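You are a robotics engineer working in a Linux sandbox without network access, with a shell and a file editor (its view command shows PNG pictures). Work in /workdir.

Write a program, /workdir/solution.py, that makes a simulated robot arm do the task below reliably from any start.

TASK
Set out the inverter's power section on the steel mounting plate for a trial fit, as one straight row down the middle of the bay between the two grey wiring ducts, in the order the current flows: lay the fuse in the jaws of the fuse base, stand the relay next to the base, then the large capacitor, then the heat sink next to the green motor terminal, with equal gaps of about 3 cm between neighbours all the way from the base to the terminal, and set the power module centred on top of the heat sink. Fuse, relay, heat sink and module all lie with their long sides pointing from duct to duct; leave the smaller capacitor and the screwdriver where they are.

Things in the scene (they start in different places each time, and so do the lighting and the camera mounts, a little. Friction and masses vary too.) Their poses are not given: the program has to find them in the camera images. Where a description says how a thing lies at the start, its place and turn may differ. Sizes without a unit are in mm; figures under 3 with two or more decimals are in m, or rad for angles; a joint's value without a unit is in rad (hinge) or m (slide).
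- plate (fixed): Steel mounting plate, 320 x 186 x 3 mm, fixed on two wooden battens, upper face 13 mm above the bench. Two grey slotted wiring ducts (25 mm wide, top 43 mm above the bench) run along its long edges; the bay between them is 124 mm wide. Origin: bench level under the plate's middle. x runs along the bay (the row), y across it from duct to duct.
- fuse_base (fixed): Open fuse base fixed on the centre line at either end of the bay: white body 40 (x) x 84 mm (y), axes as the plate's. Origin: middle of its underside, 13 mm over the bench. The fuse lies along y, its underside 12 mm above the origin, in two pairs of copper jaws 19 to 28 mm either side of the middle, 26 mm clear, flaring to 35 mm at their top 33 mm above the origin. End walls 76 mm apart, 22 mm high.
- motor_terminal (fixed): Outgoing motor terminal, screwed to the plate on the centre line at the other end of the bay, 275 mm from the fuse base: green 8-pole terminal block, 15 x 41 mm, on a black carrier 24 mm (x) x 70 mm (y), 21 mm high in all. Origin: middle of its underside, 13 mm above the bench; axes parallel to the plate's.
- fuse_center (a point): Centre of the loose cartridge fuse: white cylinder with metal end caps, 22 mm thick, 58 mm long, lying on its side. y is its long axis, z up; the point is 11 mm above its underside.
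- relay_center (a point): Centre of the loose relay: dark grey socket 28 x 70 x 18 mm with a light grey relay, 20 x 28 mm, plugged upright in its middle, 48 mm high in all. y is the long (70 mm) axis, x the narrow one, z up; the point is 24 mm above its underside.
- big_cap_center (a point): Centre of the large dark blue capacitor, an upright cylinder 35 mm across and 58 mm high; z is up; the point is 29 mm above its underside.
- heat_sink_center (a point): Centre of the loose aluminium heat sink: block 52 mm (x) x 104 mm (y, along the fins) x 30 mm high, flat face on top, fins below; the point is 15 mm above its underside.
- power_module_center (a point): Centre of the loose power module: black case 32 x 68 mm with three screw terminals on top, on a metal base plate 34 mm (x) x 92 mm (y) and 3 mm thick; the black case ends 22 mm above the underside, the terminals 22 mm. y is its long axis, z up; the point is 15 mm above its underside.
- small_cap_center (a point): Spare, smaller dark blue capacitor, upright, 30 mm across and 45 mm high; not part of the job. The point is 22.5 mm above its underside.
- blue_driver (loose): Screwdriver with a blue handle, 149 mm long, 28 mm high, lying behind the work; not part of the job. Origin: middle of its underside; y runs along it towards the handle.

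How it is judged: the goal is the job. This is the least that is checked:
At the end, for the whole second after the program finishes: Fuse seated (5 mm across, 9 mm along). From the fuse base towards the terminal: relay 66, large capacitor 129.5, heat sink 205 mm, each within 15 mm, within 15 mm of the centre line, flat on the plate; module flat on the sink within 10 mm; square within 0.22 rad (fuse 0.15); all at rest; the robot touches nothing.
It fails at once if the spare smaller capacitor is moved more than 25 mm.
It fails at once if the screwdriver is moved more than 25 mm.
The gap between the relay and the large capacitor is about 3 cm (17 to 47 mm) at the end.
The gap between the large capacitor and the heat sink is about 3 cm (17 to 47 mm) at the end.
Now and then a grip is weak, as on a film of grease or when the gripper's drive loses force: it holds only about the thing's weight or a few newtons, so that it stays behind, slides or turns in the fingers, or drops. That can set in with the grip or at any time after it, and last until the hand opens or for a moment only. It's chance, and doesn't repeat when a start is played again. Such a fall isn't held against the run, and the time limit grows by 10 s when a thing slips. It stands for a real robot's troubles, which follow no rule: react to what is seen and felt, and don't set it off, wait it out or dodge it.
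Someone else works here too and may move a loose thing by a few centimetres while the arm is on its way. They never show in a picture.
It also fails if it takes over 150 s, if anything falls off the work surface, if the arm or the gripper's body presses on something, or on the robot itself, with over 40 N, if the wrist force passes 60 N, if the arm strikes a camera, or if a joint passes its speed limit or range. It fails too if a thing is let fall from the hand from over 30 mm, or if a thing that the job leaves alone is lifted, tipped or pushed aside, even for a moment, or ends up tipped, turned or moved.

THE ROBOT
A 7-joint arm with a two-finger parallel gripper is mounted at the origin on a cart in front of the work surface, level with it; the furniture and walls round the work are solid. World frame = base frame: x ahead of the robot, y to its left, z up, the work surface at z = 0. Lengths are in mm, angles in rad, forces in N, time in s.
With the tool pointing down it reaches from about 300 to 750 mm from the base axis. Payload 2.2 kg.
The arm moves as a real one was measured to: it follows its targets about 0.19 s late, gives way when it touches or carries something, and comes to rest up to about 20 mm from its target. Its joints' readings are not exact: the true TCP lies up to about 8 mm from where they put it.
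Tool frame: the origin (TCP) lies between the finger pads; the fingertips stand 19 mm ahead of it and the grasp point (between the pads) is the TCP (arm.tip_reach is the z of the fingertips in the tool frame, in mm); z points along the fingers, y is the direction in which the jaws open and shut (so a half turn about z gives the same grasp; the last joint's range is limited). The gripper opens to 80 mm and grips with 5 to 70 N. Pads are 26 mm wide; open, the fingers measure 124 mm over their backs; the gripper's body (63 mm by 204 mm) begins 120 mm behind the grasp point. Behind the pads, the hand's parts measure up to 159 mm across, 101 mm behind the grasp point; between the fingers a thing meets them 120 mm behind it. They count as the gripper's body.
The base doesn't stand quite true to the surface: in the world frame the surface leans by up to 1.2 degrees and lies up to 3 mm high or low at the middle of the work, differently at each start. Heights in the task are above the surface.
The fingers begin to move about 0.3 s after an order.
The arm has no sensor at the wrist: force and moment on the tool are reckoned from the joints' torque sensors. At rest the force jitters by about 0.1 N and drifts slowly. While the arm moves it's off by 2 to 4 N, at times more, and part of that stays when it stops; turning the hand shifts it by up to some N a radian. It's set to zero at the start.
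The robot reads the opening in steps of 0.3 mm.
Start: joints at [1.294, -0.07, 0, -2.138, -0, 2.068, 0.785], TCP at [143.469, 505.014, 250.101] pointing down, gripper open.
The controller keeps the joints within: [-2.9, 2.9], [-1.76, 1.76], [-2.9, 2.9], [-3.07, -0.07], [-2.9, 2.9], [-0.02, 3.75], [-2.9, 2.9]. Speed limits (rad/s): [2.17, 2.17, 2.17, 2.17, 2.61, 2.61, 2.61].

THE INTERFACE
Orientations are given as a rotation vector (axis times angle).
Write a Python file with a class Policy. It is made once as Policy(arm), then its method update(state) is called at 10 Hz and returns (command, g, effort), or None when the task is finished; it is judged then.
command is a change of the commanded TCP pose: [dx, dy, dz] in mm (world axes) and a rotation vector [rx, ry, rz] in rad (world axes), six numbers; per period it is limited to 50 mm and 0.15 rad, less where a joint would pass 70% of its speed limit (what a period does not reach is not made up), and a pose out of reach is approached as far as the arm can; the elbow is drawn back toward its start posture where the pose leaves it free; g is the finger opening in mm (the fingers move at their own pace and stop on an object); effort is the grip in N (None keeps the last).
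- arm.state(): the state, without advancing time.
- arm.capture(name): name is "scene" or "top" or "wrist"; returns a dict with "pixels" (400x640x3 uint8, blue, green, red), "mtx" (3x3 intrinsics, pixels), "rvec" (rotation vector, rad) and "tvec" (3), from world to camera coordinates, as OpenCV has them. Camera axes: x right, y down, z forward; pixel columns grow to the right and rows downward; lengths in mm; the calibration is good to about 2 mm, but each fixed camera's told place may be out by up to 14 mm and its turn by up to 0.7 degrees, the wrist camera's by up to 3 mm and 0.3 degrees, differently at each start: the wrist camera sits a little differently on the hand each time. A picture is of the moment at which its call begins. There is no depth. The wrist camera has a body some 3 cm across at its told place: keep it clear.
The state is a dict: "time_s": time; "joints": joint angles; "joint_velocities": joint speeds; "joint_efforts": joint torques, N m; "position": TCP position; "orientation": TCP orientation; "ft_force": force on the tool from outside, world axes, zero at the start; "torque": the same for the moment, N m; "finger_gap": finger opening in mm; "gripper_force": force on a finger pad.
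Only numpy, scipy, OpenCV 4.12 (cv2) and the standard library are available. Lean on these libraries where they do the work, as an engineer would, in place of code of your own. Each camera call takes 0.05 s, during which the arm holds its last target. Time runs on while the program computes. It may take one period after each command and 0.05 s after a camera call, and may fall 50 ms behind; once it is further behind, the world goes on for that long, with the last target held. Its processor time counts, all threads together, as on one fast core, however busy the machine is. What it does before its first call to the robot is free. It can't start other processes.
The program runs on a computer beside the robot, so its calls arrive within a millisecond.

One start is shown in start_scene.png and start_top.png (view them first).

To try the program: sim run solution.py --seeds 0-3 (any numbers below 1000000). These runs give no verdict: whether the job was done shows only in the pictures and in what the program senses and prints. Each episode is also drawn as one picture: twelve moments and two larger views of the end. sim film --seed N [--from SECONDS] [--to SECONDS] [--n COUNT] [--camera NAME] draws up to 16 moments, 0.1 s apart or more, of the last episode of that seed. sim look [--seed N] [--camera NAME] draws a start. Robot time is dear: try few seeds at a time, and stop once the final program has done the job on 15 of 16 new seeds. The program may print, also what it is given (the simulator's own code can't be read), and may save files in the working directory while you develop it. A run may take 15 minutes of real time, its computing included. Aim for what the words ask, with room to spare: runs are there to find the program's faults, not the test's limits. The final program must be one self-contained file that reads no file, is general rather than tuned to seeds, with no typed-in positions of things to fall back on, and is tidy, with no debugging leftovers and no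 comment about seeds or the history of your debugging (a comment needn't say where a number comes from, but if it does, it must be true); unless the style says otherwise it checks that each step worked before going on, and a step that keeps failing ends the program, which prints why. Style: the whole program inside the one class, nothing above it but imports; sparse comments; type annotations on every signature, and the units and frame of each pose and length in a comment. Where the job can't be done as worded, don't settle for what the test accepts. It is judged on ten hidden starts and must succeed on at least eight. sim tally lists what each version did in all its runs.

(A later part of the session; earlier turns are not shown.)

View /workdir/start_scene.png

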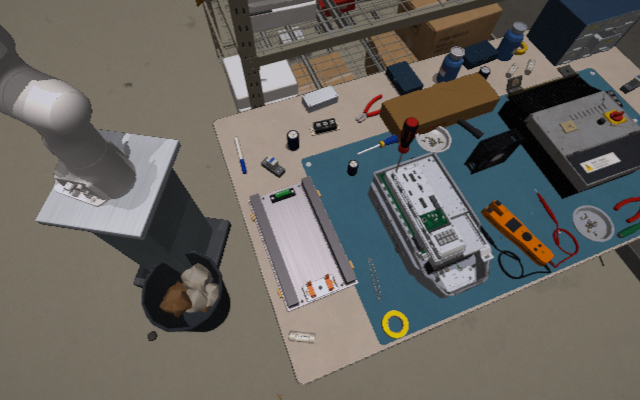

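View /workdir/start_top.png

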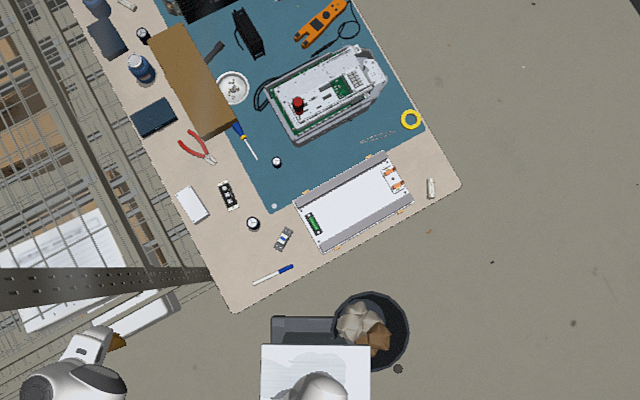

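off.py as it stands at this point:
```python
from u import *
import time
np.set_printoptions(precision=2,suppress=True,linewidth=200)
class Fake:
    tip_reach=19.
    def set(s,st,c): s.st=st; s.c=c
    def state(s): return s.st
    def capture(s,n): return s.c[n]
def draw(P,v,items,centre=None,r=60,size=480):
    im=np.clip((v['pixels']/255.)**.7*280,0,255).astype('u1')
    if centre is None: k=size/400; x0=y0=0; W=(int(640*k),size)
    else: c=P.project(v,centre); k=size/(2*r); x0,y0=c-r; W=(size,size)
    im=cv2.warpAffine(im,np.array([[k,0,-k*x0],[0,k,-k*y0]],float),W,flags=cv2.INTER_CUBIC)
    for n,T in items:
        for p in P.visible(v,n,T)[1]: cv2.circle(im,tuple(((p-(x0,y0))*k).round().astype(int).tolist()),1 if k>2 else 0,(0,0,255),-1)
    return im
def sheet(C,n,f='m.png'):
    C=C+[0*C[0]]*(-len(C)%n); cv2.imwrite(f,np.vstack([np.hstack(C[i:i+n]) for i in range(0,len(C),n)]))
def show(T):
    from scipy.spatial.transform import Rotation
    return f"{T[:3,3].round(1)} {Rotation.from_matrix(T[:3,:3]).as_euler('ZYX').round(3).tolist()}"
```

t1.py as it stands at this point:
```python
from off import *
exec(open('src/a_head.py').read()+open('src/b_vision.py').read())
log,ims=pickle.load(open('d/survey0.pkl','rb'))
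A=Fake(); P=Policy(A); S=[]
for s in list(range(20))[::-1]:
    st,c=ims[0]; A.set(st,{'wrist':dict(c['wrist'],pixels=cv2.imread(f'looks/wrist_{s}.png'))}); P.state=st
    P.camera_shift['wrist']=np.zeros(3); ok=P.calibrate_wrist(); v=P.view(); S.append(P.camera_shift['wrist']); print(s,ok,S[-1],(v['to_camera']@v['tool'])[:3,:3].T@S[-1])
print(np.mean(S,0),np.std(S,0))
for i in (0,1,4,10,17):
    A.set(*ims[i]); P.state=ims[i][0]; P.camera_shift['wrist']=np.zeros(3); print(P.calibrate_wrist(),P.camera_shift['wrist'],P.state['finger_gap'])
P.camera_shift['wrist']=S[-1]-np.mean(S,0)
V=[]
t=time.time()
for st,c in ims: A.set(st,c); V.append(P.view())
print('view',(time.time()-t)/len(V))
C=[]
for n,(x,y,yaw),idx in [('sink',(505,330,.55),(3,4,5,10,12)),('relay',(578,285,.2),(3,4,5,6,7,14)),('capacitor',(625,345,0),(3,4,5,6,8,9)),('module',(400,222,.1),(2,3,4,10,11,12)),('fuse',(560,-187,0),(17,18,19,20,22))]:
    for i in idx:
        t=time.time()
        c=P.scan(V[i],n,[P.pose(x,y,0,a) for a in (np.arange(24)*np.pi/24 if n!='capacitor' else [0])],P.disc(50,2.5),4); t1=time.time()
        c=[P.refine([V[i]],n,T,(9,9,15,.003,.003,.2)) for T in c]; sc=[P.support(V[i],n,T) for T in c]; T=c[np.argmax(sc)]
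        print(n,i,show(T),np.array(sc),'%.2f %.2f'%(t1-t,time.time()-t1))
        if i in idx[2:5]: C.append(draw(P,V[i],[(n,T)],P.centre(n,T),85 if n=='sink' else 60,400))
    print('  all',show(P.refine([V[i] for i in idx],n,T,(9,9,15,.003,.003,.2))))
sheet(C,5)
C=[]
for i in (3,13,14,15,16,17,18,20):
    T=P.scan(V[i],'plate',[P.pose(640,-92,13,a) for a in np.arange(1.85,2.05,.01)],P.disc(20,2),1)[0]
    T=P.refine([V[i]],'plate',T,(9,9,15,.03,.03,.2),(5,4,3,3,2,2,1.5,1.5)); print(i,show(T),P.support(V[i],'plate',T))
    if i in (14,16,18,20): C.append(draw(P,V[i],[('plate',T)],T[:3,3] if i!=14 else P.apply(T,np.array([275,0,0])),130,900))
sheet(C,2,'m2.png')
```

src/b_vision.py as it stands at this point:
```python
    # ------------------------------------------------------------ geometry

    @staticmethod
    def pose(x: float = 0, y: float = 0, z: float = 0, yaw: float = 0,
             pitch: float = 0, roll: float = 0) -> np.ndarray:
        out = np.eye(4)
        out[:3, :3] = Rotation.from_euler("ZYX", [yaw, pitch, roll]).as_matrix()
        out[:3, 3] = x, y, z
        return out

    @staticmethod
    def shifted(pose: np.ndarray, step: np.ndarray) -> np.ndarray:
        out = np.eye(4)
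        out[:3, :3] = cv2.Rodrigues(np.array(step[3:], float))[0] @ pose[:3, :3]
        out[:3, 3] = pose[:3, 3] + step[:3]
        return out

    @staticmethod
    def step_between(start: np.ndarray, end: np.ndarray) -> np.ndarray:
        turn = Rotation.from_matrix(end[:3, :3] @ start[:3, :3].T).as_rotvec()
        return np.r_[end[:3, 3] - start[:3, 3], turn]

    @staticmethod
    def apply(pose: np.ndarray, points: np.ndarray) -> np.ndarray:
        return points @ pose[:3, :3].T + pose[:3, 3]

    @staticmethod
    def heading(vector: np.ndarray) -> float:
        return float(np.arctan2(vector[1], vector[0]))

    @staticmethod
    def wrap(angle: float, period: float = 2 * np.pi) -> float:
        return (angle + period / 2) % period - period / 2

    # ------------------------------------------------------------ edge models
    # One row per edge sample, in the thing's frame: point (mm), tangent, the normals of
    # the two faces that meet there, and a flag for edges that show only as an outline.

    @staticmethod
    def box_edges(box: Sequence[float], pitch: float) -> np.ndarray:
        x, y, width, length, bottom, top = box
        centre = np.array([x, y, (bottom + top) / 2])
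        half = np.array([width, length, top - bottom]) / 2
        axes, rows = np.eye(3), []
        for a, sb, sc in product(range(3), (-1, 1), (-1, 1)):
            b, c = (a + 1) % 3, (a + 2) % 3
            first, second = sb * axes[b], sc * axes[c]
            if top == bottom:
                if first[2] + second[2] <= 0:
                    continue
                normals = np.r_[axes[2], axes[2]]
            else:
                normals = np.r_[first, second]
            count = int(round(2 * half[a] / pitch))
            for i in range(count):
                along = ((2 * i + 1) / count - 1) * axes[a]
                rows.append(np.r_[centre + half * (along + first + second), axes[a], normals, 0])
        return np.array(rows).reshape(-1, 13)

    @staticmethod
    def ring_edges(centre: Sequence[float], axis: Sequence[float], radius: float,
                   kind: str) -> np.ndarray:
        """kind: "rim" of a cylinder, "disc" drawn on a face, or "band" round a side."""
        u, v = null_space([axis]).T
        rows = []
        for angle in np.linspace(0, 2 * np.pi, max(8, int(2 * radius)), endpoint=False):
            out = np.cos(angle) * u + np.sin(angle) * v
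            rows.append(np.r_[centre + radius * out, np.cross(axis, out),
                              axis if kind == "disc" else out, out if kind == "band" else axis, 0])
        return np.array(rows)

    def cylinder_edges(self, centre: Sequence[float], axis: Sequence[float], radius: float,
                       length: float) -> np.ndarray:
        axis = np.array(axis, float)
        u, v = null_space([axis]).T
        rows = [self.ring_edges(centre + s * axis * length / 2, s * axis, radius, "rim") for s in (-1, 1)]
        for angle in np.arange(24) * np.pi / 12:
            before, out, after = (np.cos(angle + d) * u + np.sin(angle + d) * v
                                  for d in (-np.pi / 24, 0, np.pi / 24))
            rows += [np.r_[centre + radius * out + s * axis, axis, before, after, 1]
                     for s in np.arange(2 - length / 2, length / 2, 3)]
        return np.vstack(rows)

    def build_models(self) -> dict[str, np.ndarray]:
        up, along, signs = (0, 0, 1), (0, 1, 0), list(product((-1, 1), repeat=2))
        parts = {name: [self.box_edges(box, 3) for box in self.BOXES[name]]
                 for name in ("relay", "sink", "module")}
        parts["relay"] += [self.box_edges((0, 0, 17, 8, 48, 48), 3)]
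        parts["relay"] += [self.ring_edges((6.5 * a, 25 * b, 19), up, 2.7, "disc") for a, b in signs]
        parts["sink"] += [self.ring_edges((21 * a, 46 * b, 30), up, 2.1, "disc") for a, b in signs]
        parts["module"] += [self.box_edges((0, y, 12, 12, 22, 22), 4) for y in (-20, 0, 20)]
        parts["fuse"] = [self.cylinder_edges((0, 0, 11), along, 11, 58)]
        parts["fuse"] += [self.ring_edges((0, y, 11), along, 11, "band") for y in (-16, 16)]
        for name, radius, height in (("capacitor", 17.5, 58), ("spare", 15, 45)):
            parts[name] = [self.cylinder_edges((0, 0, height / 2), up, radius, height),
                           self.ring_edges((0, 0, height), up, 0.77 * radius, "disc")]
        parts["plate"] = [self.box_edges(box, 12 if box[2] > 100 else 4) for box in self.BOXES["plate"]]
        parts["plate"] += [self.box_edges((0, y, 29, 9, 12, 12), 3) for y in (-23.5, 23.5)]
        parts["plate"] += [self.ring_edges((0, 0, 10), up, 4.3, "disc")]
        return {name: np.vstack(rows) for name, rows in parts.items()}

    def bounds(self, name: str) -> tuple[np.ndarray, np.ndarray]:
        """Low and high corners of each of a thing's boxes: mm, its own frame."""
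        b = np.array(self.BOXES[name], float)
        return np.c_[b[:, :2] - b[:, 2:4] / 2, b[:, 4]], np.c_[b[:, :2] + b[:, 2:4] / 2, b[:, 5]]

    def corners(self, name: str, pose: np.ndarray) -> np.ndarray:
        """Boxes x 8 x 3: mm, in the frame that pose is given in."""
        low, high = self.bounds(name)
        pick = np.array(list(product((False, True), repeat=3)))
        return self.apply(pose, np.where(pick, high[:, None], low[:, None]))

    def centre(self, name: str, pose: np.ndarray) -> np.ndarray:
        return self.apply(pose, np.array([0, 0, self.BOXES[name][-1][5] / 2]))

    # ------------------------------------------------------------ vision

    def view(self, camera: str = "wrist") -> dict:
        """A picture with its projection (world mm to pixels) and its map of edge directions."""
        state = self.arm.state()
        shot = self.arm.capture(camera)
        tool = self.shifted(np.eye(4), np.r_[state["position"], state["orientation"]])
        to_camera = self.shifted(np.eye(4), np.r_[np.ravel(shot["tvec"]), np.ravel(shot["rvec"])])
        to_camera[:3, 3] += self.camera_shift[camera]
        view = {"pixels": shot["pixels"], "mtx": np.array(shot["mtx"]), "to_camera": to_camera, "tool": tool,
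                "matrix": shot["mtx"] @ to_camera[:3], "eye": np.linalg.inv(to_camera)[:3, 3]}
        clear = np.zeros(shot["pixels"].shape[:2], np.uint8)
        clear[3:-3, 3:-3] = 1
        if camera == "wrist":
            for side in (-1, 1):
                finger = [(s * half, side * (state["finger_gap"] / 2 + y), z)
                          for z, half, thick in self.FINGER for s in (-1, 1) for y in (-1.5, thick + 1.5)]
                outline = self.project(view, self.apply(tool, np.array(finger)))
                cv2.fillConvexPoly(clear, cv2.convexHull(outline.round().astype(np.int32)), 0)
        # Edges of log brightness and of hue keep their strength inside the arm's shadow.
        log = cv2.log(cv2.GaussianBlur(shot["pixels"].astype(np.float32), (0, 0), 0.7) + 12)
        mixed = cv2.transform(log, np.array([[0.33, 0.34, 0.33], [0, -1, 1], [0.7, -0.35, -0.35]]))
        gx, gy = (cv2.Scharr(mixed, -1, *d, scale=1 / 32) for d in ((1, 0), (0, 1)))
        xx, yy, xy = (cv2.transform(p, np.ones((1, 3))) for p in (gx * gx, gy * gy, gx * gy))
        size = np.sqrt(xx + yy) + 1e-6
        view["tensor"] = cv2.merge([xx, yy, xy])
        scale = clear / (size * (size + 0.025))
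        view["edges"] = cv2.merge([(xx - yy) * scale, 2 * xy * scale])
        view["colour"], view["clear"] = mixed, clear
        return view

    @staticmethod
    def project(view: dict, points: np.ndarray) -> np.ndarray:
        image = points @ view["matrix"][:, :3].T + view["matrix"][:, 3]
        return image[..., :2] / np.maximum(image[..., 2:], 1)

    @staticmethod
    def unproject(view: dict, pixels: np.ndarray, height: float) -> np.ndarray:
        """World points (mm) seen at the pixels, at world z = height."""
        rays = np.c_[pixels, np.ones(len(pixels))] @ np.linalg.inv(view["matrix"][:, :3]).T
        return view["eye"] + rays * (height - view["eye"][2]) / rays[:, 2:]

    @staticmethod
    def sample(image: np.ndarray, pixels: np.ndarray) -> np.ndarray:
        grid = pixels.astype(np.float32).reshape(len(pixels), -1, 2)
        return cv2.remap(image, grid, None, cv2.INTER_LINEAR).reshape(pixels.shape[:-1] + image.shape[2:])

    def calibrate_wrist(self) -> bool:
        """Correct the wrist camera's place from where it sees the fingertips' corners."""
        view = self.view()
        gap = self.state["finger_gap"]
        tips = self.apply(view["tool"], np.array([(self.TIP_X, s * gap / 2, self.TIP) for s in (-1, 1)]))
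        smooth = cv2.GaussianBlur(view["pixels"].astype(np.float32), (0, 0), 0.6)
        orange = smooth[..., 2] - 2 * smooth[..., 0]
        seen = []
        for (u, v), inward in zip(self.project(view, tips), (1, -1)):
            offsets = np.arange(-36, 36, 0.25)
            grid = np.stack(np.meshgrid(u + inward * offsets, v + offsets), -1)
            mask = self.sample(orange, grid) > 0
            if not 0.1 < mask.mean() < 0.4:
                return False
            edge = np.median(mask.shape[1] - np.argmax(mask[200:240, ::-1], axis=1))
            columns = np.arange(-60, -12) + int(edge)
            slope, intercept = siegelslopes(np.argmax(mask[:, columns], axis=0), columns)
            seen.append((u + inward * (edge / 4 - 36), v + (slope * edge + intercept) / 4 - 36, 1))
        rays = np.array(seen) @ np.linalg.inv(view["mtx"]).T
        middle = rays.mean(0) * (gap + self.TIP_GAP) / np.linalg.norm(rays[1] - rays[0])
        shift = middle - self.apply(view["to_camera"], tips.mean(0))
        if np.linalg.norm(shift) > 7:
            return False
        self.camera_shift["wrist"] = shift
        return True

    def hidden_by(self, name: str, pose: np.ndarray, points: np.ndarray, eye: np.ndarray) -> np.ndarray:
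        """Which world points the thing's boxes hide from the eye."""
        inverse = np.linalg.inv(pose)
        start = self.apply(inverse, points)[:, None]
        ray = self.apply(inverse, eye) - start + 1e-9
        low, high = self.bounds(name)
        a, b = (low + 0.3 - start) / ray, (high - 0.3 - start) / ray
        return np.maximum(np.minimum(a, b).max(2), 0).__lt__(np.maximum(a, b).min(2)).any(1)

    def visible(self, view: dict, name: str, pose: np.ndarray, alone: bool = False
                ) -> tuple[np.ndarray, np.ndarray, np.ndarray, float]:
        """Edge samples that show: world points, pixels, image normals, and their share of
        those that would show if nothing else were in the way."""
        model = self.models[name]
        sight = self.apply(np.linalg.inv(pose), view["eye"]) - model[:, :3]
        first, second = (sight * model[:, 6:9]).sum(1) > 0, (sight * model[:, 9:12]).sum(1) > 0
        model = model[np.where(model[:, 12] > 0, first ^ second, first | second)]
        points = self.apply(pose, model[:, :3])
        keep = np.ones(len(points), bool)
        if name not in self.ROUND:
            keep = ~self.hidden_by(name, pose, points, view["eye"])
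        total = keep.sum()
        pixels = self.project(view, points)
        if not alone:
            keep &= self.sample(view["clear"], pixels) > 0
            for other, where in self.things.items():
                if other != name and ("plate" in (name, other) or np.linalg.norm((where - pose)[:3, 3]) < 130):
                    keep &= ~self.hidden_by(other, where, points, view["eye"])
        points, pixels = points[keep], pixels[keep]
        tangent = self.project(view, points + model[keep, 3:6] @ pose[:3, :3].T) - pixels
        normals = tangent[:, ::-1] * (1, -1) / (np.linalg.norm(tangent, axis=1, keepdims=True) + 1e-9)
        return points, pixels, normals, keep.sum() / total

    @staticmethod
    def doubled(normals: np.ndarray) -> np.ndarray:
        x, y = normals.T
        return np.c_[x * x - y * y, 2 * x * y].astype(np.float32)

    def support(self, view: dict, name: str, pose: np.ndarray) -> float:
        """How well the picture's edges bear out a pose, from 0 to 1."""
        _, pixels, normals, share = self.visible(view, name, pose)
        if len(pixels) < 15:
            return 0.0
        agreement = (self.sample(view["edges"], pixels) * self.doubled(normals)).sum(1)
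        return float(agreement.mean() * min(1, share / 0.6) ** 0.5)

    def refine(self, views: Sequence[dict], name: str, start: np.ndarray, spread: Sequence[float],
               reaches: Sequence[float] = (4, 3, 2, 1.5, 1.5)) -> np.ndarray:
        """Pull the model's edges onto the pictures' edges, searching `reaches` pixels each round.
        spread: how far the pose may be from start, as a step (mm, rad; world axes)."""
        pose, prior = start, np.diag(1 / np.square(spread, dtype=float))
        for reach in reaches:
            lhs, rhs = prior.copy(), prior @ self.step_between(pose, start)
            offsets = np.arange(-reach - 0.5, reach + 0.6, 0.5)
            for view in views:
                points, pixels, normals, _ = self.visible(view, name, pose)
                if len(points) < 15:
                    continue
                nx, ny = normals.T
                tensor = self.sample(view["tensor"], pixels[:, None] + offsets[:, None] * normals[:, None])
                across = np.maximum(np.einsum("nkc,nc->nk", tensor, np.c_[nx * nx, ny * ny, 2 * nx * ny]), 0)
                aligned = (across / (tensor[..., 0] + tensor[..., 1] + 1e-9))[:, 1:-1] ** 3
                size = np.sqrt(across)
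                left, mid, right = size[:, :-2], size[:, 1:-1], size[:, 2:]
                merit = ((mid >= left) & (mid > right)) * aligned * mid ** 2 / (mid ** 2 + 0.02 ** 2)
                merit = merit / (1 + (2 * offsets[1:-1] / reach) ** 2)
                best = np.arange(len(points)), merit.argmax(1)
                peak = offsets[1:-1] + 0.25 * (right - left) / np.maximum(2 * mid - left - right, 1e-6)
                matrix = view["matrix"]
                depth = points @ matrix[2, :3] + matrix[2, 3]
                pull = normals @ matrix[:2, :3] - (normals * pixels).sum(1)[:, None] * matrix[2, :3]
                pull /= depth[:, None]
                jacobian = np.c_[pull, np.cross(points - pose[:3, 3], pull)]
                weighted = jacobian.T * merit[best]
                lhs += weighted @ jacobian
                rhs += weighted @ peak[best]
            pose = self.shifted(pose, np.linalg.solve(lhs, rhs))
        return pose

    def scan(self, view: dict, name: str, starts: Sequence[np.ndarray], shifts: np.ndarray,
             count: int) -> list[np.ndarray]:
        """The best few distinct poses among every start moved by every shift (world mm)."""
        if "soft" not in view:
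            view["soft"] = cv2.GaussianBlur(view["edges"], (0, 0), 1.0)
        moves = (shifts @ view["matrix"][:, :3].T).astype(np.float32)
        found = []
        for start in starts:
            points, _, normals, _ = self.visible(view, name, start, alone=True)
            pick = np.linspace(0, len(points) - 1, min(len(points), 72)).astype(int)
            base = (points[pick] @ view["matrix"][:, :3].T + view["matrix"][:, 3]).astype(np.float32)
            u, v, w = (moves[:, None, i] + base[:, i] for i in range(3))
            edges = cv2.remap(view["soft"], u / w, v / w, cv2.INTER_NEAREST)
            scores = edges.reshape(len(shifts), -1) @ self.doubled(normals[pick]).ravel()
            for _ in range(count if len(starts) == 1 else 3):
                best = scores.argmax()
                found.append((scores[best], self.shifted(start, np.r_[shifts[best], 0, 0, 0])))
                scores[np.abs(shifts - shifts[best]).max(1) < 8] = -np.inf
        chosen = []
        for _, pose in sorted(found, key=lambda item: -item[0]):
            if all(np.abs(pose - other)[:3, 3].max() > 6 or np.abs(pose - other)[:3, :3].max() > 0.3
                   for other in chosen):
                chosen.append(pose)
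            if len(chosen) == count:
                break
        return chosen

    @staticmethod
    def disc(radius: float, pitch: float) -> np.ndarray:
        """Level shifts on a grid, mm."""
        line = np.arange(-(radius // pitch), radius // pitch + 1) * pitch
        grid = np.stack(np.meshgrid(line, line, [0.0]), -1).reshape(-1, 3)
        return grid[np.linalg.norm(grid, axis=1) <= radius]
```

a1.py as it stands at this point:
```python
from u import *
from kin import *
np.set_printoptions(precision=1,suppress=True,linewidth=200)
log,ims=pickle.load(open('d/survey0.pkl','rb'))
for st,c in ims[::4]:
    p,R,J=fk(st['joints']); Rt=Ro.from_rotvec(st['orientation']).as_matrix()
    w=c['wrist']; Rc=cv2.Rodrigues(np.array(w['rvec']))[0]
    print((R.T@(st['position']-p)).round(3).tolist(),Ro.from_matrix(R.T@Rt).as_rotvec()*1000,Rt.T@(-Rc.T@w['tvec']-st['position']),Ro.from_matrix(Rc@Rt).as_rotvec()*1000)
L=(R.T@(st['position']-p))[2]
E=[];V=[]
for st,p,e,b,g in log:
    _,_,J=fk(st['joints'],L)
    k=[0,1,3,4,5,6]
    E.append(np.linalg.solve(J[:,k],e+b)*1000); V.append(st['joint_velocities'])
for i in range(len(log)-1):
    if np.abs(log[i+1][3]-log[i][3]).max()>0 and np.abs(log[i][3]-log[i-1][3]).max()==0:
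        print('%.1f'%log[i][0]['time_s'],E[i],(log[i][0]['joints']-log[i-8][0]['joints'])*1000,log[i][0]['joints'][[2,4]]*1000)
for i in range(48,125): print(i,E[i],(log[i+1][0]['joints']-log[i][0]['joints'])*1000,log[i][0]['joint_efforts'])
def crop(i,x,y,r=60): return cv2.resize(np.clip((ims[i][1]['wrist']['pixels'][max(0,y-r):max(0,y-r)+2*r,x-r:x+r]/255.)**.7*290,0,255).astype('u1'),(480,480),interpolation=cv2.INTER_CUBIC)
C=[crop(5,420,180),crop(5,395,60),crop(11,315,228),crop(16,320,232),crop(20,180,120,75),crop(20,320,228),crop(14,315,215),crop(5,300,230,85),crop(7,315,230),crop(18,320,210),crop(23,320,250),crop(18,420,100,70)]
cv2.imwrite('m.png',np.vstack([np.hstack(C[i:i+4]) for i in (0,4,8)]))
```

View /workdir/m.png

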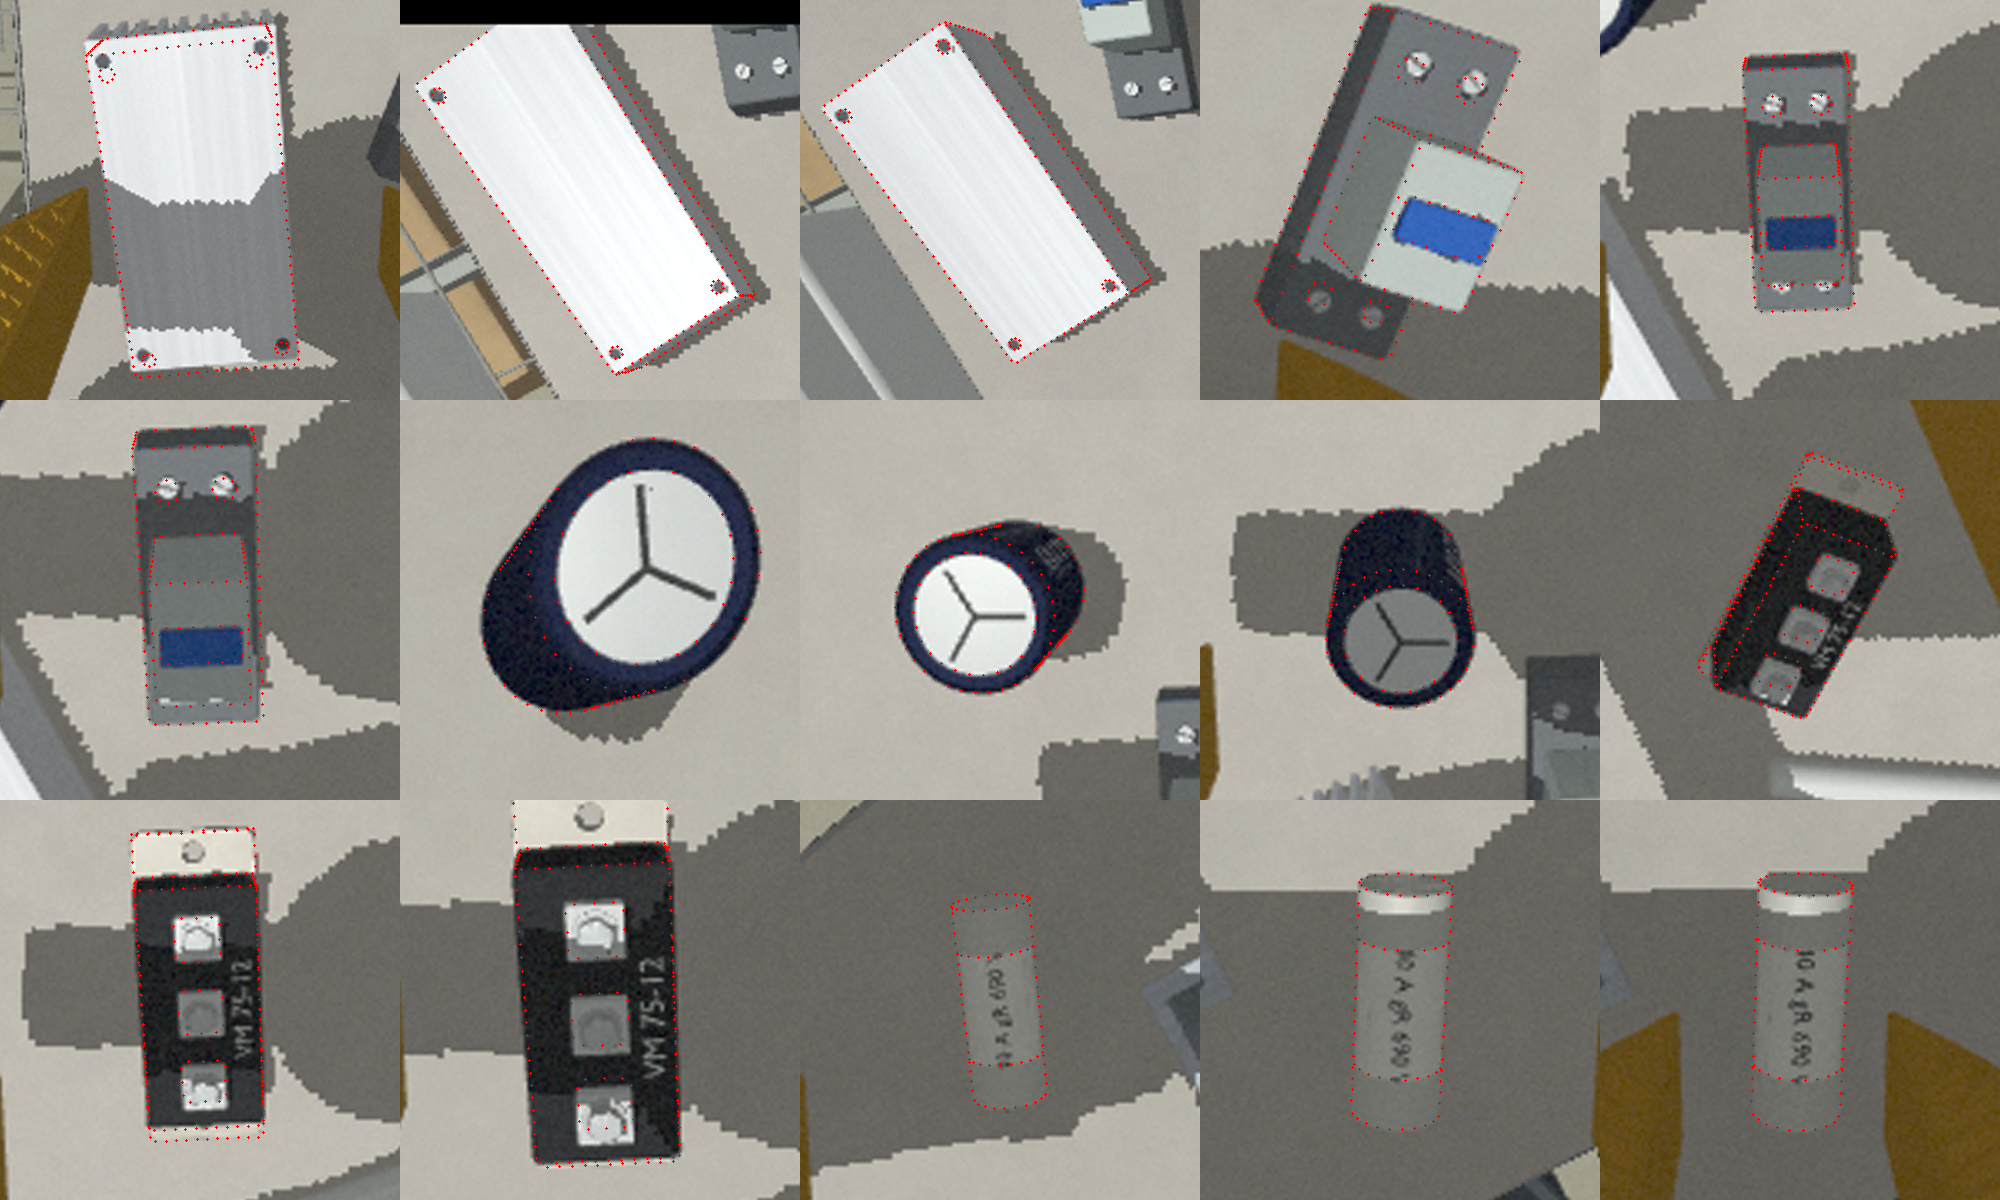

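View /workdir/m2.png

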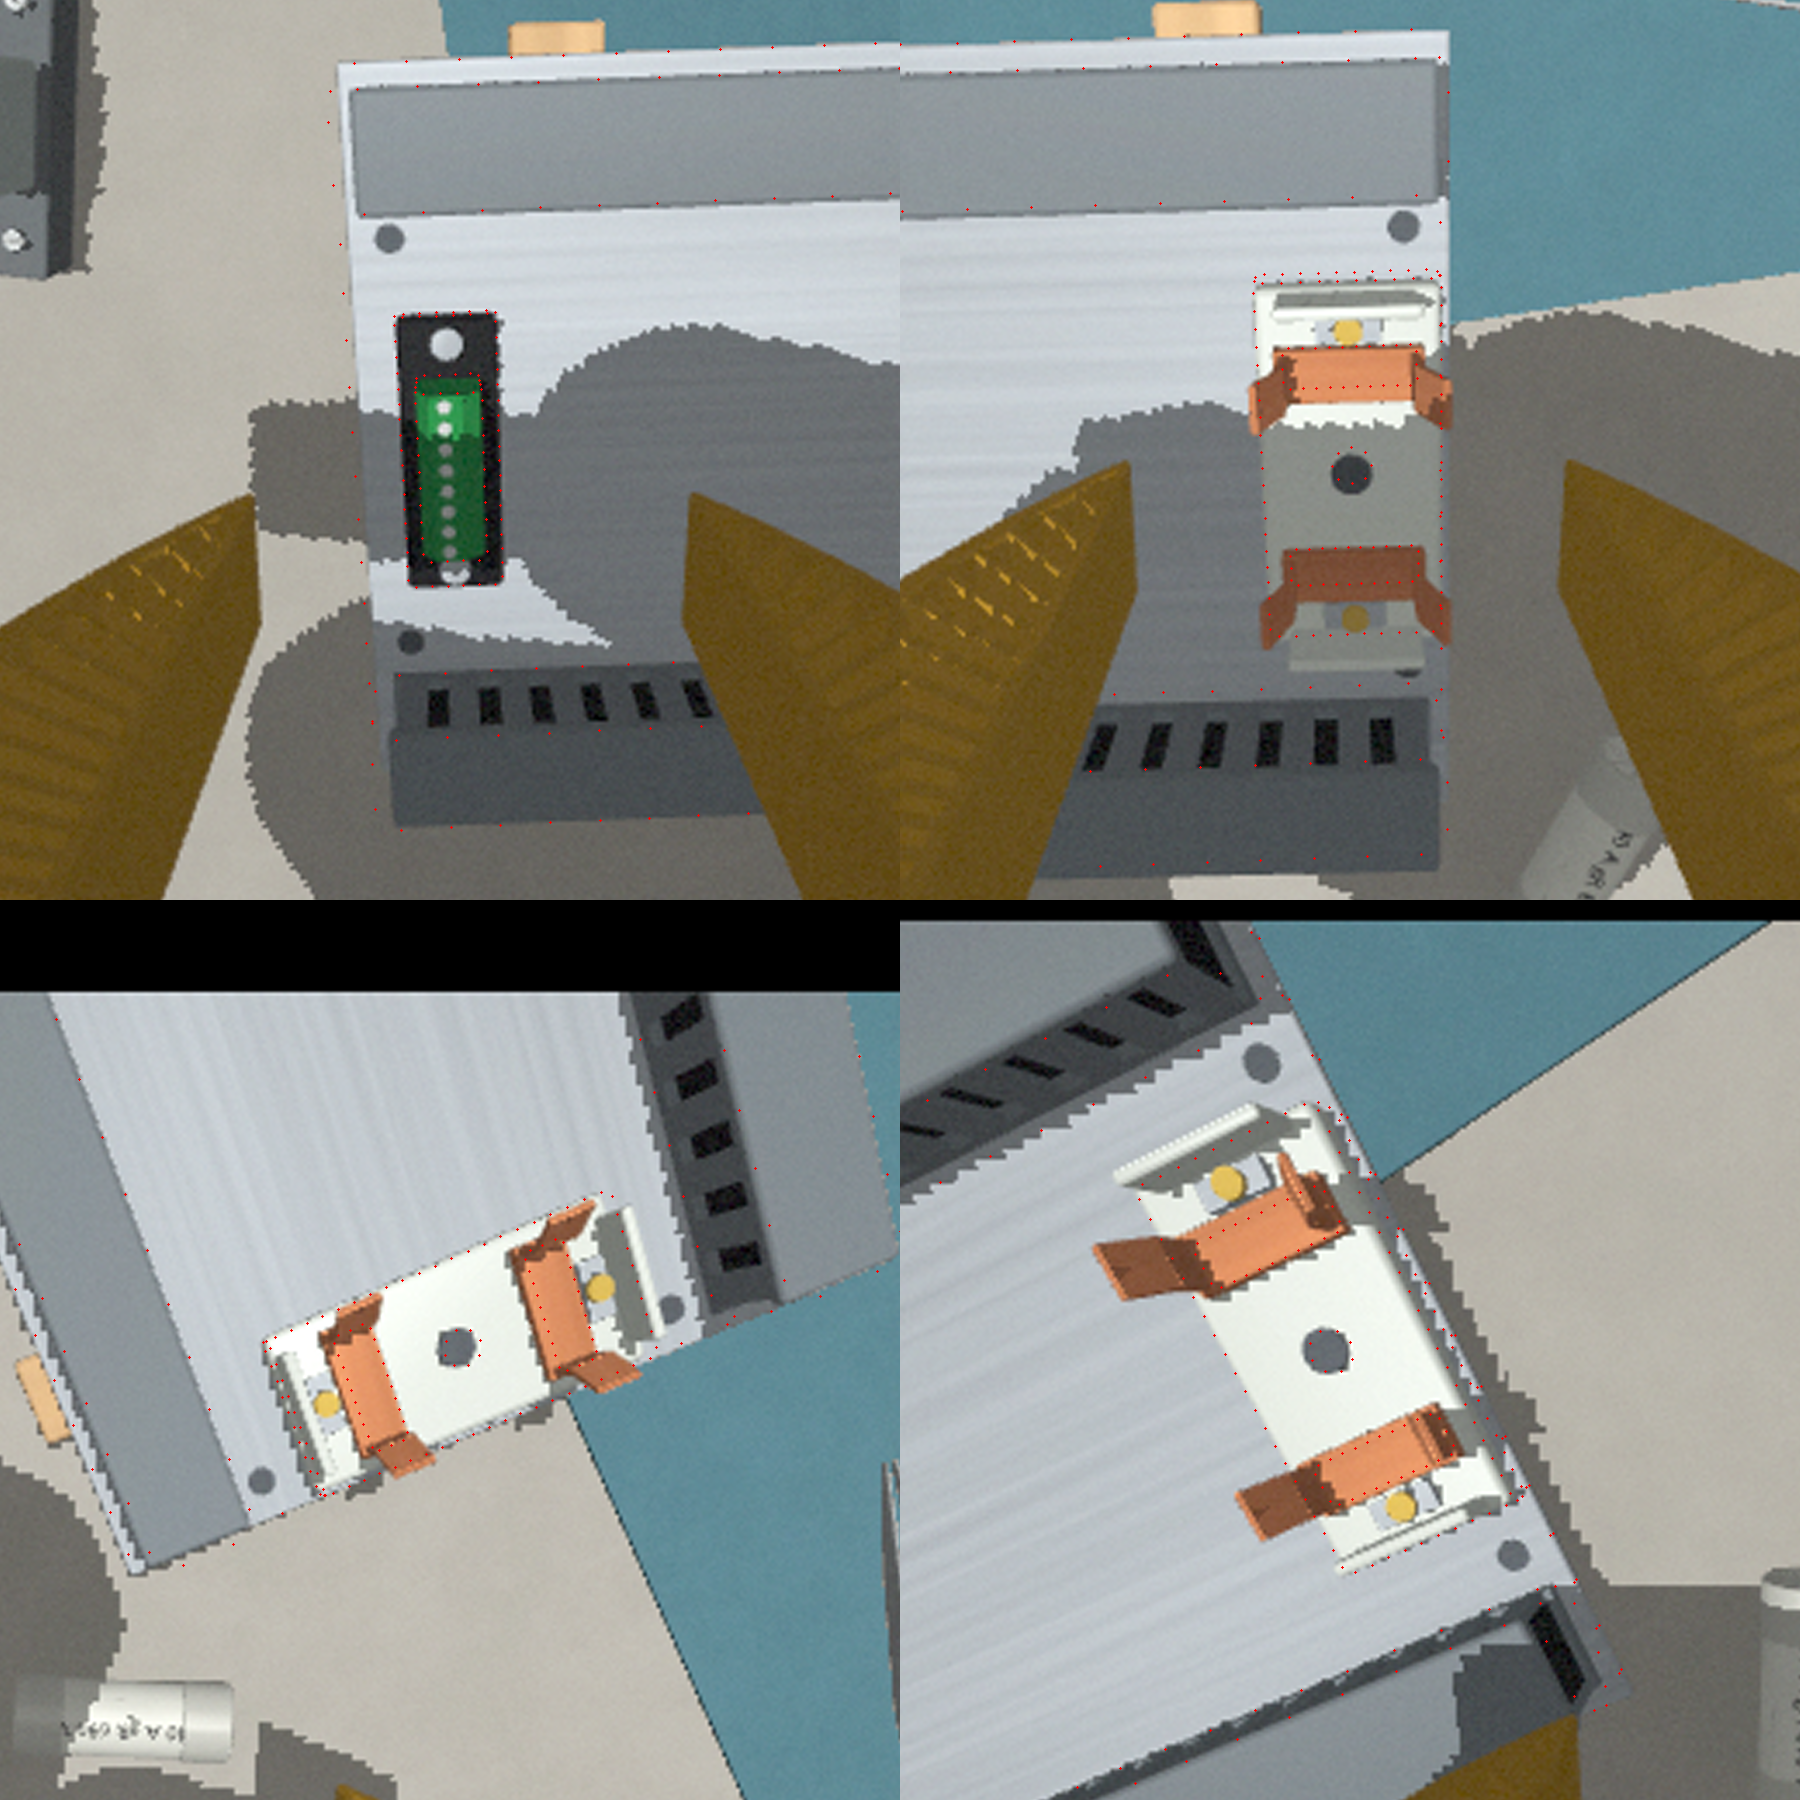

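```bash
cd /workdir; python3 - <<'E'
s=open('src/b_vision.py').read()
s=s.replace('''cv2.merge([xx, yy, xy])''','''cv2.merge([xx, yy, xy, cv2.exp(mixed[..., 0])])''')
s=s.replace('''np.einsum("nkc,nc->nk", tensor, np.c_[nx * nx, ny * ny, 2 * nx * ny]), 0)''','''np.einsum("nkc,nc->nk", tensor[..., :3], np.c_[nx * nx, ny * ny, 2 * nx * ny]), 0)''')
s=s.replace('''size = np.sqrt(across)
''','''size = np.sqrt(across) * tensor[..., 3] / tensor[..., 3].mean(1, keepdims=True)
''')
s=s.replace('''return np.maximum(np.minimum(a, b).max(2), 0).__lt__(np.maximum(a, b).min(2)).any(1)''','''return (np.maximum(np.minimum(a, b).max(2), 0) < np.maximum(a, b).min(2)).any(1)''')
open('src/b_vision.py','w').write(s)
E
cat > t2.py <<'E'
from off import *
exec(open('src/a_head.py').read()+open('src/b_vision.py').read())
log,ims=pickle.load(open('d/survey0.pkl','rb'))
A=Fake(); P=Policy(A); P.camera_shift['wrist']=np.array([-.2,.7,0])
V=[]
for st,c in ims: A.set(st,c); V.append(P.view())
# straightness of long edges
def line(i,a,b):
    a,b=np.array(a,float),np.array(b,float); t=(b-a)/np.linalg.norm(b-a); n=t[::-1]*(1,-1); u=np.linspace(0,1,240); o=np.arange(-5,5,.25)
    g=P.sample(V[i]['tensor'],(a+u[:,None]*(b-a))[:,None]+o[:,None]*n); e=o[((g[...,0]+g[...,1])*g[...,3]**2).argmax(1)]
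    print(np.median(e.reshape(12,-1),1))
line(15,(0,114),(340,106)); line(14,(282,105),(636,92)); line(2,(245,174),(636,174)); line(4,(243,5),(255,225))
T0=P.pose(639,-93.5,17.5,1.972)
def loc(i,p,r):
    c=P.project(V[i],P.apply(T0,np.array(p,float)))
    if not (8<c[0]<632 and 8<c[1]<392): return None
    P.models['spare']=P.ring_edges((0,0,0),(0,0,1),r,'disc'); T=T0@P.pose(*p)
    T=P.scan(V[i],'spare',[T],P.disc(6,.7),1)[0]; T=P.refine([V[i]],'spare',T,(3,3,.01,1e-4,1e-4,1e-4),(1.5,1.5))
    return P.project(V[i],T[:3,3])
from scipy.optimize import least_squares
old=P.ring_edges
P.ring_edges=lambda *a: np.vstack([old(*a)]*2)
for p,r in [((-11,54,1),3.6),((-11,-54,1),3.6),((289,54,1),3.6),((289,-54,1),3.6),((0,0,10),4.2),((0,33,13),2.9),((0,-33,13),2.9),((275,28,5),3.8),((275,-28,5),3.8)]:
    O=[(i,loc(i,p,r)) for i in (3,10,11,12,13,14,15,16,17,20)]; O=[o for o in O if o[1] is not None]
    f=lambda x: np.concatenate([P.project(V[i],P.apply(T0,x))-u for i,u in O])
    s=least_squares(f,np.array(p,float),loss='cauchy',f_scale=.7); print(p,s.x,np.linalg.norm(s.fun.reshape(-1,2),axis=1))
def rect(i,T,z,x0,x1,y0,y1,k=5):
    X,Y=np.meshgrid(np.arange(x0,x1,1/k),np.arange(y0,y1,1/k)); im=cv2.remap(V[i]['pixels'],P.project(V[i],P.apply(T,np.stack([X,Y,0*X+z],-1))).astype('f4'),None,cv2.INTER_CUBIC)
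    im=np.clip((im/255.)**.7*280,0,255).astype('u1'); im[::10*k,::4]=(0,0,255); im[::4,::10*k]=(0,0,255); return im
sheet([rect(16,T0,12,-30,50,-100,100),rect(15,T0,0,-30,50,-100,100),rect(15,T0,30,-30,50,-100,100),rect(14,T0,0,230,310,-100,100),rect(14,T0,30,230,310,-100,100)],5)
# fingers: outline back-projected
for i in (0,23):
  v=V[i]; im=v['pixels'].astype(float); m=(im[...,2]>2*im[...,0]); g=min(80,ims[i][0]['finger_gap'])
  M=v['matrix']@v['tool']; eye=P.apply(np.linalg.inv(v['tool']),v['eye'])
  for r in (232,236,240,245,250,255,260,265,270,280,300,330):
    c=np.flatnonzero(m[r,:318]); d=np.flatnonzero(m[r,318:])+318
    ray=lambda u: np.linalg.solve(M[:,:3],[u,r,1]); a,b=ray(c[-1]+.5),ray(d[0]-.5); s=g/(b-a)[1]
    a2,b2=ray(c[0]-.5),ray(d[-1]+.5); s2=(11.5-eye[0])/a2[0]
    print(r,eye+s*a,eye+s2*a2,eye+s2*b2)
E
OMP_NUM_THREADS=1 python3 t2.py
```

View /workdir/m.png

```text
[-0.25  0.    0.    0.    0.12  0.25  0.5   0.75  0.5   0.75  0.75  1.25]
[0.   0.5  0.62 0.5  0.5  0.5  0.5  0.5  0.5  0.5  0.5  0.5 ]
[0.25 0.   1.   2.   2.   2.   2.   1.   1.   1.25 1.75 2.  ]
[-2.62 -4.12 -1.62 -2.88 -2.   -1.75 -1.5  -1.75 -1.88 -2.   -2.25 -2.5 ]
(-11, 54, 1) [-12.67  55.24   2.5 ] [3.52 2.07 4.   1.06 3.57 0.2  0.51]
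(-11, -54, 1) [-13.35 -51.33   4.09] [3.32 1.58 0.38 0.32 1.71 2.5 ]
(289, 54, 1) [289.61  51.82  -2.18] [2.06 1.21 0.63 0.35 2.4  2.64 4.5 ]
(289, -54, 1) [289.61 -53.82  -2.6 ] [3.27 3.89 1.18 0.26]
(0, 0, 10) [-0.82  1.71 10.88] [3.08 1.3  0.5  0.29 0.97 2.61]
(0, 33, 13) [-0.69 35.36 14.55] [5.96 1.18 0.52 0.3  1.32 1.73]
(0, -33, 13) [ -0.76 -31.88  15.94] [3.56 1.65 0.38 0.12 1.51 2.44]
(275, 28, 5) [276.73  27.03   6.13] [1.89 1.   0.57 0.75 2.84 5.21 5.08]
(275, -28, 5) [277.02 -29.42   6.61] [2.88 5.43 2.91 1.06 0.62 3.9 ]
232 [  9.44 -39.97  16.02] [ 11.5  -44.41  10.8 ] [11.55 44.92 10.76]
236 [  5.82 -39.92  18.23] [ 11.5  -47.8    4.39] [11.55 48.1   4.35]
240 [  3.36 -39.92  17.53] [ 11.5  -50.97  -1.62] [11.55 51.65 -1.66]
245 [  0.29 -39.92  16.65] [ 11.5  -54.66  -8.62] [11.56 55.64 -8.66]
250 [ -2.79 -39.92  15.77] [ 11.5  -57.56 -15.1 ] [ 11.56  58.29 -15.15]
255 [ -7.29 -39.87  17.83] [ 11.5  -60.25 -21.13] [ 11.56  61.25 -21.18]
260 [-10.41 -39.86  16.94] [ 11.5  -62.26 -26.75] [ 11.57  63.53 -26.8 ]
265 [-13.54 -39.86  16.04] [ 11.5  -64.13 -31.99] [ 11.57  65.65 -32.05]
270 [-15.1  -39.91  12.25] [ 11.5  -65.89 -36.91] [ 11.57  67.17 -36.96]
280 [-15.07 -39.49  -0.14] [ 11.5  -68.66 -45.85] [ 11.57  69.51 -45.91]
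300 [-14.39 -39.61 -21.88] [ 11.5  -72.91 -60.86] [ 11.6  115.46 -60.94]
330 [-53.1  -53.74   3.05] [ 11.5  -75.97 -78.19] [ 11.58  76.95 -78.25]
232 [  7.75 -10.54  20.32] [ 11.5  -15.05  10.82] [11.52 15.55 10.81]
236 [  5.27 -10.54  19.61] [ 11.5  -19.39   4.41] [11.52 19.69  4.39]
240 [  2.79 -10.53  18.9 ] [ 11.5  -21.74  -1.6 ] [11.52 22.99 -1.62]
245 [ -2.79 -10.76  23.59] [ 11.5  -46.94  -8.62] [11.54 26.41 -8.65]
250 [ -5.99 -10.76  22.68] [ 11.5  -51.18 -15.1 ] [ 11.54  29.59 -15.14]
255 [ -9.18 -10.76  21.77] [ 11.5  -54.61 -21.13] [ 11.54  32.03 -21.17]
260 [-12.37 -10.76  20.85] [ 11.5  -33.54 -26.73] [ 11.53  34.32 -26.76]
265 [-15.57 -10.76  19.94] [ 11.5  -35.41 -31.98] [ 11.54  35.96 -32.01]
270 [-15.81 -10.53  13.58] [ 11.5  -37.15 -36.89] [ 11.54  37.97 -36.93]
280 [-16.26 -10.71   1.92] [ 11.5  -39.9  -45.84] [ 11.54  40.75 -45.87]
300 [-49.87 -12.99  31.52] [ 11.5  -44.5  -60.85] [ 11.55  46.59 -60.89]
330 [-49.17 -12.8   -1.89] [ 11.5  -46.81 -78.18] [ 11.55  48.12 -78.22]
```

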